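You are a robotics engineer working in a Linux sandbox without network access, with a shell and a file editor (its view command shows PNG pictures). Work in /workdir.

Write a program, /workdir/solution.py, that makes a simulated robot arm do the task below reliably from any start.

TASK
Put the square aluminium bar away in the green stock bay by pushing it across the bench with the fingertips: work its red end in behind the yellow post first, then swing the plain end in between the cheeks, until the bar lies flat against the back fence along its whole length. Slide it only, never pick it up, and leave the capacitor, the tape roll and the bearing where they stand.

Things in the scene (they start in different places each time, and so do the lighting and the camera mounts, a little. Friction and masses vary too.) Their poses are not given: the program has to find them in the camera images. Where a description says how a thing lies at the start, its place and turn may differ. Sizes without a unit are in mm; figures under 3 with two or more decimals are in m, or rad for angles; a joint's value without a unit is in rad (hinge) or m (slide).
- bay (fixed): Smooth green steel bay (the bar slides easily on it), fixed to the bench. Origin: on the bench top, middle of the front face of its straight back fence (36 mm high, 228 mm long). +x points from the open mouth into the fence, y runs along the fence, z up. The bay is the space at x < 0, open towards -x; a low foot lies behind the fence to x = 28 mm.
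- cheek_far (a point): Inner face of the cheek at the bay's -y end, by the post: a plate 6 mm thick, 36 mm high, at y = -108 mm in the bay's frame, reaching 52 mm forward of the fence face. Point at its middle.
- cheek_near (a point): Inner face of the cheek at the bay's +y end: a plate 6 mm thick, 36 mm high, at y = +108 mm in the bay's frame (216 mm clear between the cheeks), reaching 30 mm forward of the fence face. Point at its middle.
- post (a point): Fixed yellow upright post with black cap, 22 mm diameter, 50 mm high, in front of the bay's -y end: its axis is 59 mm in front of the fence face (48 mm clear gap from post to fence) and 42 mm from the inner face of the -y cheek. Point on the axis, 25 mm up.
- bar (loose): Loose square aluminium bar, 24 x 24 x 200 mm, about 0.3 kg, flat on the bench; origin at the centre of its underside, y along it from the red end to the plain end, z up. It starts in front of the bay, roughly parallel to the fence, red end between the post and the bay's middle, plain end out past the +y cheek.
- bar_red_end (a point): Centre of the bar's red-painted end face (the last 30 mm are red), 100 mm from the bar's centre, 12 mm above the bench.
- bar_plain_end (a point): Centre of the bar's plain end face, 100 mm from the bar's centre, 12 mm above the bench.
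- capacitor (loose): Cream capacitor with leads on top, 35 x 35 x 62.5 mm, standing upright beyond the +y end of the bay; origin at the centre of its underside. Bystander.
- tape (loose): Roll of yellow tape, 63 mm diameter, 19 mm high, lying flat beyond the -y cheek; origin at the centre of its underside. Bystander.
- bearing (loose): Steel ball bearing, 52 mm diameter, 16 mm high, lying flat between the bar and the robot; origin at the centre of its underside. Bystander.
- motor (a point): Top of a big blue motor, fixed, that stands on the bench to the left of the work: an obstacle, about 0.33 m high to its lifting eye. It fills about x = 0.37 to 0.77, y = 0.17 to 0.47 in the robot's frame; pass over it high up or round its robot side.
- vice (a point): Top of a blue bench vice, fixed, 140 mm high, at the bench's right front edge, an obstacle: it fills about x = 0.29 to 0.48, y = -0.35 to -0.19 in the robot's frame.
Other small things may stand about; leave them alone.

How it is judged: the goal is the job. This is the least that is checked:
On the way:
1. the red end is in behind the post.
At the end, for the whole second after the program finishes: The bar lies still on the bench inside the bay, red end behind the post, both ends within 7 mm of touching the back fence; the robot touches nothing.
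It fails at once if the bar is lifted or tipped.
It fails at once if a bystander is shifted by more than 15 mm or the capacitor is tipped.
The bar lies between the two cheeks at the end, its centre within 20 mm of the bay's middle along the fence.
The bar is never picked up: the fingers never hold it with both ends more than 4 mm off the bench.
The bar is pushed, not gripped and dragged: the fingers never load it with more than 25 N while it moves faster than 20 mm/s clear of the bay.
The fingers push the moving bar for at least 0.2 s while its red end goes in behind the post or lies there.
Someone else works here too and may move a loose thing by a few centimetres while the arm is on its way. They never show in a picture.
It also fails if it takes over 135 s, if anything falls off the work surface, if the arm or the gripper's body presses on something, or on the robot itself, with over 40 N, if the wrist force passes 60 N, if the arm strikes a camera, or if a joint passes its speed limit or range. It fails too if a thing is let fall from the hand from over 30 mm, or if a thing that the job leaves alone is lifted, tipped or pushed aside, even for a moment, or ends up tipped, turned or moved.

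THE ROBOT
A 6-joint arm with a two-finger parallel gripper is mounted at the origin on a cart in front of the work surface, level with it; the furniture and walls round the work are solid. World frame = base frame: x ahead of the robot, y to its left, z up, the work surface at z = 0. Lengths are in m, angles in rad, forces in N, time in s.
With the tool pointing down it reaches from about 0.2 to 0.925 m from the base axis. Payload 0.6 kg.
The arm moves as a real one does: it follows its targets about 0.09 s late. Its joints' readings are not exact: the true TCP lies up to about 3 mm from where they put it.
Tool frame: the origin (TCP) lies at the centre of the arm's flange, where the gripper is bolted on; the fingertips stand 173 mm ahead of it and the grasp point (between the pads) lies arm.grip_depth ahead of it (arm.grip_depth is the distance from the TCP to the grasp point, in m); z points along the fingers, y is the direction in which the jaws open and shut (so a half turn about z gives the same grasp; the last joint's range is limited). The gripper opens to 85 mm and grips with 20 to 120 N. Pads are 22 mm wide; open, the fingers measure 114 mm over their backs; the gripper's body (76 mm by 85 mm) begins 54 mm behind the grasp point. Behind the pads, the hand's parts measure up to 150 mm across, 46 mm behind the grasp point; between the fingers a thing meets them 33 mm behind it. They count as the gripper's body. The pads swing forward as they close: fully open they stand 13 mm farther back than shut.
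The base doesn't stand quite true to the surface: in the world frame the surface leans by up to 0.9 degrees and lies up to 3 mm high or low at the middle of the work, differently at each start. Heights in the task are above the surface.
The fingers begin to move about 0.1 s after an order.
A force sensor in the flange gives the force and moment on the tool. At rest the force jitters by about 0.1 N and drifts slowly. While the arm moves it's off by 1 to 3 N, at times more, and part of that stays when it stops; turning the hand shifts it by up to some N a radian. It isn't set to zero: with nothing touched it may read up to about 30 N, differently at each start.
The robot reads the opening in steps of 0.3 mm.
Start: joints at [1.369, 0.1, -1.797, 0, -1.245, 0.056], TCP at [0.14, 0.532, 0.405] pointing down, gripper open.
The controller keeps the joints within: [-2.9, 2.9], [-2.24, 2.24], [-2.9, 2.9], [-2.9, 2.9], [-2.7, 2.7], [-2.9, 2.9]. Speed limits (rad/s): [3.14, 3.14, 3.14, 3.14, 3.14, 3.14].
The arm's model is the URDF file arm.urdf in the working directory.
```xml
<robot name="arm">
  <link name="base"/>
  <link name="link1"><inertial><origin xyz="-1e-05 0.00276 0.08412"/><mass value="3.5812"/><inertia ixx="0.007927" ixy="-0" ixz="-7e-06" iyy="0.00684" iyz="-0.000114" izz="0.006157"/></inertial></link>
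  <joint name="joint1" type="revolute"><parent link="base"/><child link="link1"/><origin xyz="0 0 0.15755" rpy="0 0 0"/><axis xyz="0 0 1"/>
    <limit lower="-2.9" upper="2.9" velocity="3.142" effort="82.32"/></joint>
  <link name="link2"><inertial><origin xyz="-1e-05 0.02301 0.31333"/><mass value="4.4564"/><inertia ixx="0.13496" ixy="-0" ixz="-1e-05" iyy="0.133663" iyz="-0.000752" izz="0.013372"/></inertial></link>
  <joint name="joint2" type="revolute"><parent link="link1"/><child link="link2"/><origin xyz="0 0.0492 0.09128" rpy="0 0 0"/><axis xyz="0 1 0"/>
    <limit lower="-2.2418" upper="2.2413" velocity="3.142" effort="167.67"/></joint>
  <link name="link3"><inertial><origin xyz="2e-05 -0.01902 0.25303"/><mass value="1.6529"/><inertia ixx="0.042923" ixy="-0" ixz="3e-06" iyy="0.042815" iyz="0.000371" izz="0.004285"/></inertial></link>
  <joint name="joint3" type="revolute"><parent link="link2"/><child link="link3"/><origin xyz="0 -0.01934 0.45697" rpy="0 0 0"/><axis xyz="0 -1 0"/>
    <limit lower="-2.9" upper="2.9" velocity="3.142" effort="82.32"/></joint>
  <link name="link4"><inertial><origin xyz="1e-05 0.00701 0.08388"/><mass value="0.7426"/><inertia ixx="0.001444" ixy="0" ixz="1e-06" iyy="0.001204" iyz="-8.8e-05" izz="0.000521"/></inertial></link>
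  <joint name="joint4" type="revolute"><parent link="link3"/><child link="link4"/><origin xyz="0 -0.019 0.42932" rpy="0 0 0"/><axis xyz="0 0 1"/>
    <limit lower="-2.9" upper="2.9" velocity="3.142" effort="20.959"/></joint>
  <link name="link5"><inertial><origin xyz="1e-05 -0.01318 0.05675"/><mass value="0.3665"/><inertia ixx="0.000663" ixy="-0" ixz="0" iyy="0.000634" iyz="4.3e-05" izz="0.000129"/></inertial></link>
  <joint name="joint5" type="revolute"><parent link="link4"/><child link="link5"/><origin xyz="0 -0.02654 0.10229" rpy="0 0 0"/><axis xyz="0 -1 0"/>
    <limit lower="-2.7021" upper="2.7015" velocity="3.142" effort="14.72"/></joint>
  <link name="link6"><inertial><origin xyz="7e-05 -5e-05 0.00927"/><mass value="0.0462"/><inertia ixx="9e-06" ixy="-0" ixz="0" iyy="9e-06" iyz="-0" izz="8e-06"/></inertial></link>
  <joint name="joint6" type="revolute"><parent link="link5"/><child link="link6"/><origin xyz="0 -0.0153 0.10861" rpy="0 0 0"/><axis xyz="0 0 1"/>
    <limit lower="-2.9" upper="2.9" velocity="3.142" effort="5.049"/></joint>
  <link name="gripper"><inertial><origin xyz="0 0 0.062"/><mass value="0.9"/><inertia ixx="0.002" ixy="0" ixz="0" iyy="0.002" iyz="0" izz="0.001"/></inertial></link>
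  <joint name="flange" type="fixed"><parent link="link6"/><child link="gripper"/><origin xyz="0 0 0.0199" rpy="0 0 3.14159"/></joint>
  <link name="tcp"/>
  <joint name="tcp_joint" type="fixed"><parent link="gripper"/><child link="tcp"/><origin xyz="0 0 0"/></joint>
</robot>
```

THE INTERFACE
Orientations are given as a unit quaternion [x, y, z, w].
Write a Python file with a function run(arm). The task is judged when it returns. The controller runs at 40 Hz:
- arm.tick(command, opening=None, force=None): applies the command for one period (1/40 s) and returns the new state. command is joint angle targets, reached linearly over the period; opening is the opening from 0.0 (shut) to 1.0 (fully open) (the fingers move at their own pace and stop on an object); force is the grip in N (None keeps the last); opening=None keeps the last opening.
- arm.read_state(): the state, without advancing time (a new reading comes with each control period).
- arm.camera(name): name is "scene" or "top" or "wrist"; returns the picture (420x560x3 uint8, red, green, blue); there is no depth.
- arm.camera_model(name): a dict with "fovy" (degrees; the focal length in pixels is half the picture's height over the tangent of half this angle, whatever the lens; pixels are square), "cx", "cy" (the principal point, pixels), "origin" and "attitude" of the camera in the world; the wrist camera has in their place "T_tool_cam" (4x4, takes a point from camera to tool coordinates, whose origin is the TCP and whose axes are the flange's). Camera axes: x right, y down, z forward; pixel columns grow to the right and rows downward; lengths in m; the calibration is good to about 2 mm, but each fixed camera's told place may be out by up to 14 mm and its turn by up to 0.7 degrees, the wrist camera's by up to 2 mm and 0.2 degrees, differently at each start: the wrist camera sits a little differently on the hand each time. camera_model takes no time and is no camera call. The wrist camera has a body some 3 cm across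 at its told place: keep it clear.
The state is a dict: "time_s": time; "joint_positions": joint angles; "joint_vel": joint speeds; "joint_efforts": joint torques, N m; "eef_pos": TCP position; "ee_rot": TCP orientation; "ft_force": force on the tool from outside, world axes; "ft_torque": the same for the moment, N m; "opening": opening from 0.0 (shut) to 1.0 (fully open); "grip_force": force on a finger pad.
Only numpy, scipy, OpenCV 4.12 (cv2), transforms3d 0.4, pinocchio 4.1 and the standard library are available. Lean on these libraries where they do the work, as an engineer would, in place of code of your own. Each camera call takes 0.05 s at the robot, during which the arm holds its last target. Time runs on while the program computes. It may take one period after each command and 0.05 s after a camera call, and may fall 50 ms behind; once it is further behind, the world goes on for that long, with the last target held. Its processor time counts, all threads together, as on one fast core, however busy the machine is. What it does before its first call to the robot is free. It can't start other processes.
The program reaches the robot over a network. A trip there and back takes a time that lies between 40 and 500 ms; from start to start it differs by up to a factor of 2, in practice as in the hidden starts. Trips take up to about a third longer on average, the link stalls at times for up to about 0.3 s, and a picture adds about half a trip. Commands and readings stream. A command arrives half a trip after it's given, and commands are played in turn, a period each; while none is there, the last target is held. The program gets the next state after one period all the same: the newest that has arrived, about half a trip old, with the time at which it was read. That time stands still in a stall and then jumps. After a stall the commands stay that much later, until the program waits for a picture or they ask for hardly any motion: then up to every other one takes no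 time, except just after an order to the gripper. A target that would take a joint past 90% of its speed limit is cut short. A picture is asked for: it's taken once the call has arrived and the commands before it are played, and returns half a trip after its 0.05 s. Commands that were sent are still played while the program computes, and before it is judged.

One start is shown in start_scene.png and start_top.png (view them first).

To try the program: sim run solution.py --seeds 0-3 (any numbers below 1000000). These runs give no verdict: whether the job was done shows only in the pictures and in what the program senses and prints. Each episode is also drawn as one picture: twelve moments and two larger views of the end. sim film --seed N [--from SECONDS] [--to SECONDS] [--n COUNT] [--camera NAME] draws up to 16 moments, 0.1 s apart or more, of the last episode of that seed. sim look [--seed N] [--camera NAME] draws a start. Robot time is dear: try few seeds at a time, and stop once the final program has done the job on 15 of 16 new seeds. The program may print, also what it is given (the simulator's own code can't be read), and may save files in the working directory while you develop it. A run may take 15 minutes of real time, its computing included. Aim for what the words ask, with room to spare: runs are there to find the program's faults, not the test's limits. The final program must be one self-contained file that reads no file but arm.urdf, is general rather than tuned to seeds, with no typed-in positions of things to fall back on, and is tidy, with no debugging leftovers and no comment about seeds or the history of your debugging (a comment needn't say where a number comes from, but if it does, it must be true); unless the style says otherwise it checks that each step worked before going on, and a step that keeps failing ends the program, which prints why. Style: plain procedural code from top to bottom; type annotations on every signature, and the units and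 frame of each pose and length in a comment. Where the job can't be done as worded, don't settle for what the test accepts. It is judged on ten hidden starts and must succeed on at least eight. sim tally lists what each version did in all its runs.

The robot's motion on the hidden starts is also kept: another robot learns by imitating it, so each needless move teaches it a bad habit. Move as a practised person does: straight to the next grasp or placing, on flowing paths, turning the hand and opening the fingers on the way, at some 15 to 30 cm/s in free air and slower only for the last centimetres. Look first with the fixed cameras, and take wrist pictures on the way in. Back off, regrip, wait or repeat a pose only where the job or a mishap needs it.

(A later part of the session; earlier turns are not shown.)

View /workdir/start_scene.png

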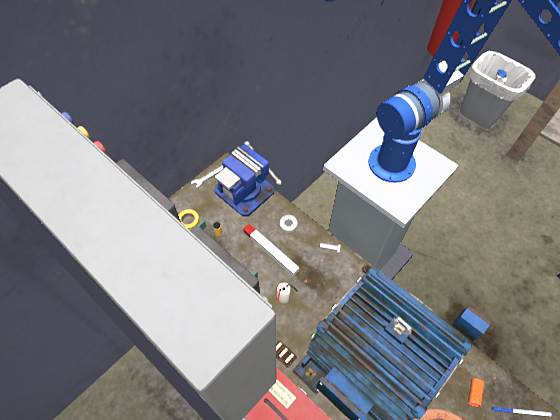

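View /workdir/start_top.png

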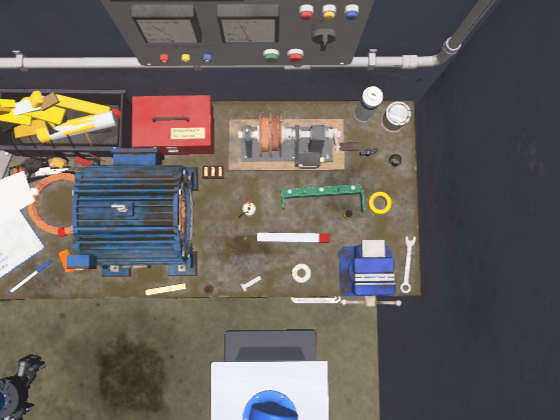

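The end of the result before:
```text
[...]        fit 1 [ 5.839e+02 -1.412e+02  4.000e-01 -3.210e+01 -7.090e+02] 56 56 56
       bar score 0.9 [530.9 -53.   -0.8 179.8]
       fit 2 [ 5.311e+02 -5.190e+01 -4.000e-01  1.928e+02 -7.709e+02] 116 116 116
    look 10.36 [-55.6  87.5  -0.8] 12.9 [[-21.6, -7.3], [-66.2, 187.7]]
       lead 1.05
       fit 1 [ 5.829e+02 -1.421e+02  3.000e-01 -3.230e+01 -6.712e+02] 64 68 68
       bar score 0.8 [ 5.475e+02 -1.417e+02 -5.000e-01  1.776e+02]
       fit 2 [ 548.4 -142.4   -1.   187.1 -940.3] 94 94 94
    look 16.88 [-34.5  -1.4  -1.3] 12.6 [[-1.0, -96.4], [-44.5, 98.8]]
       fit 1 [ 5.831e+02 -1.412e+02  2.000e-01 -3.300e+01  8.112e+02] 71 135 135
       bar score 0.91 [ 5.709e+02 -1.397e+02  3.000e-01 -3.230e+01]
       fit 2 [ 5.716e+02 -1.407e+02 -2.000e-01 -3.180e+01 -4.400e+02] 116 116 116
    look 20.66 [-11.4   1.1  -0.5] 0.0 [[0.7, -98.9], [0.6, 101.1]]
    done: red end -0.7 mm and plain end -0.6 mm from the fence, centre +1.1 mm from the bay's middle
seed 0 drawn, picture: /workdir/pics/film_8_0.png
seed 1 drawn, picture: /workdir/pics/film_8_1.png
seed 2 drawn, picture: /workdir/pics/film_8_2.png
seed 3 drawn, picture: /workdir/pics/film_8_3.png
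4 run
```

```bash
cd /workdir; cat > z.py <<'E'
import pickle,numpy as np,cv2
np.set_printoptions(linewidth=220,suppress=True,precision=1)
L=[]
for f in('4174_154','4256_91','3961_378','3917_283'):
    cm,pics,ticks=pickle.load(open(f'd/r_{f}.pkl','rb'))
    L.append(cv2.resize(pics[5][1][100:230,130:560,::-1],None,fx=4,fy=4,interpolation=cv2.INTER_CUBIC))
    print(f);print(pics[5][1][140:180,330:336].mean(1).T.astype(int))
    if f=='4256_91':
        print(pics[4][1][40:120,290:293].mean(1).T.astype(int))
        for a in(4,5):
          F0=ticks[pics[a][3]][2]['ft_force']
          for q,o,s in ticks[pics[a][3]+30:pics[a][3]+110:2]:print(round(s['time_s'],2),(s['eef_pos']*1e3).round(1),s['ft_force']-F0)
cv2.imwrite('z.png',np.vstack(L))
E
python z.py
```

View /workdir/z.png

```text
4174_154
[[164 166 167 166 161 158 153 148 135 115  94  76  66  62  60  61  61  61  58  55  54  57  62  60  62  62  61  59  53  58 101 162 210 227 230 231 230 230 231 232]
 [175 176 177 175 171 169 168 164 155 142 128 118 114 114 113 113 113 113 109 103 101 106 113 113 115 116 115 110  98  88 112 166 213 228 232 232 231 231 232 233]
 [175 177 179 177 174 170 168 163 151 132 114  97  90  88  87  87  87  86  83  79  77  80  86  87  88  87  87  84  75  73 106 165 213 229 231 232 231 232 233 234]]
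4256_91
[[111 123 134 142 144 146 147 146 144 140 137 126 115 104  95  88  85  86  86  87  86  85  84  82  84  85  86  86  86  86  85  82  80 100 142 179 197 203 204 204]
 [151 156 160 164 165 165 164 163 163 161 159 152 147 142 142 142 143 145 145 146 143 141 135 131 134 139 141 141 141 139 137 128 115 119 150 187 208 216 217 218]
 [129 139 150 157 160 161 161 162 160 156 151 141 130 120 115 109 109 111 111 112 109 109 104 100 103 106 107 107 107 106 104  98  92 104 139 176 197 206 207 208]]
[[108 108 107 106 107 107 106 105 106 103 106 103  99  90  81  77  74  73  74  73  73  74  73  75  74  72  76  76  73  73  74  74  73  73  75  72  75  74  73  74  72  70  70  70  72  73  71  72  72  72  72  72  72  69
   71  67  64  58  51  42  41  38  36  40  39  41  40  39  39  40  40  40  41  39  41  39  47  68  88 104]
 [103 103 104 102 103 103 102 103 102  99 102 101 106 116 127 132 130 130 131 131 131 132 132 133 133 131 134 132 131 132 132 131 132 133 133 131 133 133 132 133 131 127 124 123 123 128 129 129 128 130 129 129 129 125
  124 117 109  97  84  69  61  60  58  61  58  60  58  59  61  61  61  59  61  60  61  58  64  76  89 100]
 [ 82  83  82  82  81  82  81  80  81  78  81  77  81  86  93  97  96  95  97  96  97  97  96  98  97  95  98  97  96  97  97  97  97  97  98  94  98  96  97  98  95  92  92  90  92  94  94  95  93  95  95  94  95  92
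   90  85  81  71  62  51  47  44  42  44  43  46  44  44  45  44  46  45  46  45  46  43  48  58  69  79]]
15.96 [ 487.3 -115.8  178.3] [-0.6 -0.3  0.6]
16.01 [ 489.  -115.   178.1] [-0.2 -1.   0.6]
16.06 [ 491.1 -113.9  178. ] [-0.2 -1.2 -0.4]
16.13 [ 494.5 -111.9  177.7] [-0.9 -0.6 -0.4]
16.18 [ 496.6 -110.4  177.6] [-2.   0.2  1.1]
16.25 [ 499.3 -108.3  177.5] [-1.5  0.   0.2]
16.3 [ 501.4 -106.6  177.5] [-1.2  0.4  0.3]
16.34 [ 503.2 -105.2  177.5] [-1.3 -0.5  0.3]
16.37 [ 504.3 -104.4  177.5] [-1.5 -0.5 -0. ]
16.42 [ 506.5 -102.8  177.5] [-1.3 -0.1 -0.1]
16.47 [ 508.7 -101.1  177.6] [-1.5 -0.  -0.9]
16.52 [510.9 -99.5 177.6] [-2.1 -0.  -0.1]
16.57 [513.1 -97.9 177.6] [-2.1 -0.1 -0.6]
16.68 [517.9 -94.5 177.7] [-1.9 -0.1  0. ]
16.73 [519.9 -93.2 177.8] [-1.7  0.8 -0.1]
16.78 [521.5 -92.1 177.8] [-1.5  0.1 -0.4]
16.83 [522.2 -91.6 177.8] [-1.6  0.4 -0.7]
16.88 [522.5 -91.5 177.8] [-1.8  0.4 -0.4]
16.93 [522.7 -91.5 177.9] [-1.8  0.6 -0.2]
16.98 [522.9 -91.5 177.9] [-2.5  0.6 -0.4]
17.02 [523.  -91.5 177.9] [-3.5  1.   0.6]
17.07 [523.1 -91.5 177.8] [-4.1  0.9  1.1]
17.1 [523.2 -91.6 177.8] [-4.7  1.4  1.6]
17.15 [523.3 -91.6 177.8] [-5.4  1.4  2.3]
17.2 [523.4 -91.6 177.8] [-6.6  1.2  2.8]
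17.26 [523.5 -91.6 177.7] [-7.7  0.9  3.5]
17.31 [523.6 -91.6 177.7] [-7.9  1.   3.7]
17.36 [523.7 -91.7 177.6] [-8.1  0.6  4.1]
17.43 [523.7 -91.7 177.6] [-8.4  0.6  3.8]
17.48 [523.7 -91.7 177.6] [-8.5  0.9  4.3]
17.51 [523.7 -91.7 177.6] [-8.4  0.7  3.8]
17.56 [523.7 -91.7 177.6] [-8.6  0.5  4.1]
17.62 [523.6 -91.7 177.6] [-6.7  0.6  3. ]
17.67 [523.4 -91.6 177.6] [-4.1  0.8  0.6]
17.72 [522.6 -91.7 178. ] [-0.   1.2 -0.2]
17.78 [519.7 -91.9 179.5] [-0.1  0.9 -0.1]
17.83 [516.9 -92.  181.8] [-0.4  1.  -0.6]
17.86 [515.6 -92.1 183.5] [ 0.5  0.7 -0.3]
17.89 [514.1 -92.1 186.8] [-0.3  1.3 -0.4]
17.94 [512.5 -92.2 193.3] [-0.   0.9 -1. ]
19.48 [505.8 -93.6 246.1] [-0.6 -0.2  1.4]
19.57 [507.  -93.3 233.1] [-0.4 -0.   0.6]
19.62 [507.5 -93.  225. ] [-1.2  0.2  1. ]
19.63 [507.7 -92.9 222.3] [-0.8 -0.2  0.7]
19.68 [508.2 -92.7 215.8] [-1.8 -0.7  1.4]
19.73 [509.  -92.5 208.1] [-0.7  0.2  0.6]
19.85 [510.9 -91.8 190.9] [-0.4 -0.1  0.3]
19.91 [511.9 -91.4 183.6] [-0.3  0.4  0.3]
19.96 [512.9 -91.  178.8] [-1.   0.5  0.1]
20.01 [514.7 -90.8 176.4] [-1.   0.2 -0.3]
20.06 [517.2 -90.7 176. ] [-2.1  0.6  0.3]
20.11 [520.  -90.8 176.7] [-0.6  0.6 -0.1]
20.17 [522.6 -91.1 177.9] [-0.5  0.4  0.5]
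20.22 [523.1 -91.2 178. ] [-3.5 -1.   0.7]
20.27 [523.3 -91.3 178. ] [-5.2 -0.7  1.5]
20.32 [523.4 -91.3 178. ] [-6.2 -1.   2.6]
20.38 [523.4 -91.3 178. ] [-7.1 -1.5  3.4]
20.42 [523.5 -91.3 178. ] [-7.5 -1.2  3.9]
20.47 [523.6 -91.3 177.9] [-8.2 -1.5  3.8]
20.52 [523.7 -91.3 177.9] [-8.9 -1.3  4.4]
20.57 [523.8 -91.3 177.8] [-9.4 -1.4  4.9]
20.62 [523.9 -91.3 177.7] [-9.8 -1.6  4.9]
20.65 [523.9 -91.3 177.7] [-9.9 -1.4  5.2]
20.69 [524.  -91.3 177.6] [-10.4  -1.6   5.8]
20.74 [524.1 -91.3 177.5] [-10.8  -1.3   6. ]
20.77 [524.1 -91.3 177.5] [-11.   -1.3   6.1]
20.82 [524.1 -91.3 177.4] [-10.9  -1.6   6.2]
20.87 [524.1 -91.3 177.4] [-10.8  -1.7   6.4]
20.95 [524.  -91.3 177.4] [-8.5 -1.1  4.5]
21.0 [523.5 -91.4 177.5] [-2.9  0.6 -0.4]
21.05 [522.4 -91.5 178.1] [ 0.1 -0.2  0.1]
21.1 [520.1 -91.7 179.3] [ 0.2 -0.  -0.4]
21.15 [517.1 -91.9 181.6] [ 0.1  0.2 -1.7]
21.16 [516.6 -91.9 182.2] [ 0.3  0.4 -1.1]
21.21 [514.1 -92.  186.7] [-1.1  0.2 -1.2]
21.26 [512.5 -92.1 193.2] [-0.9  0.9 -1. ]
21.36 [510.5 -92.5 208.7] [-0.4 -0.1 -0.4]
21.41 [509.5 -92.6 216.4] [-0.1 -0.5  0.1]
21.47 [508.3 -92.7 225.2] [-0.4 -0.2  0. ]
3961_378
[[165 168 171 170 167 164 160 151 137 118  96  76  66  63  61  62  61  60  60  57  56  56  62  63  62  63  61  60  55  59  98 152 193 211 216 214 212 211 209 209]
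 [175 177 178 177 175 173 171 164 155 143 129 119 116 116 116 115 116 115 112 106 104 109 116 117 117 118 116 112 100  89 107 158 198 217 221 220 219 217 216 216]
 [176 180 181 180 178 175 171 163 150 134 115 100  92  91  91  91  91  90  88  83  81  83  89  91  91  92  90  87  77  73 104 159 204 221 225 224 223 222 221 221]]
3917_283
[[194 194 191 187 183 176 168 151 132 110  91  81  77  78  78  78  77  75  71  69  71  76  79  79  79  79  76  70  64  91 143 188 214 221 225 224 224 224 224 223]
 [192 192 189 185 182 178 173 165 157 146 141 140 140 141 141 142 141 137 128 121 126 136 140 140 142 141 136 124 106 109 149 191 217 224 227 227 227 226 226 226]
 [198 198 194 191 187 182 173 161 145 127 115 108 107 108 107 108 108 104  98  94  98 104 108 107 109 108 105  96  84  98 146 191 217 224 227 227 227 226 226 226]]
```

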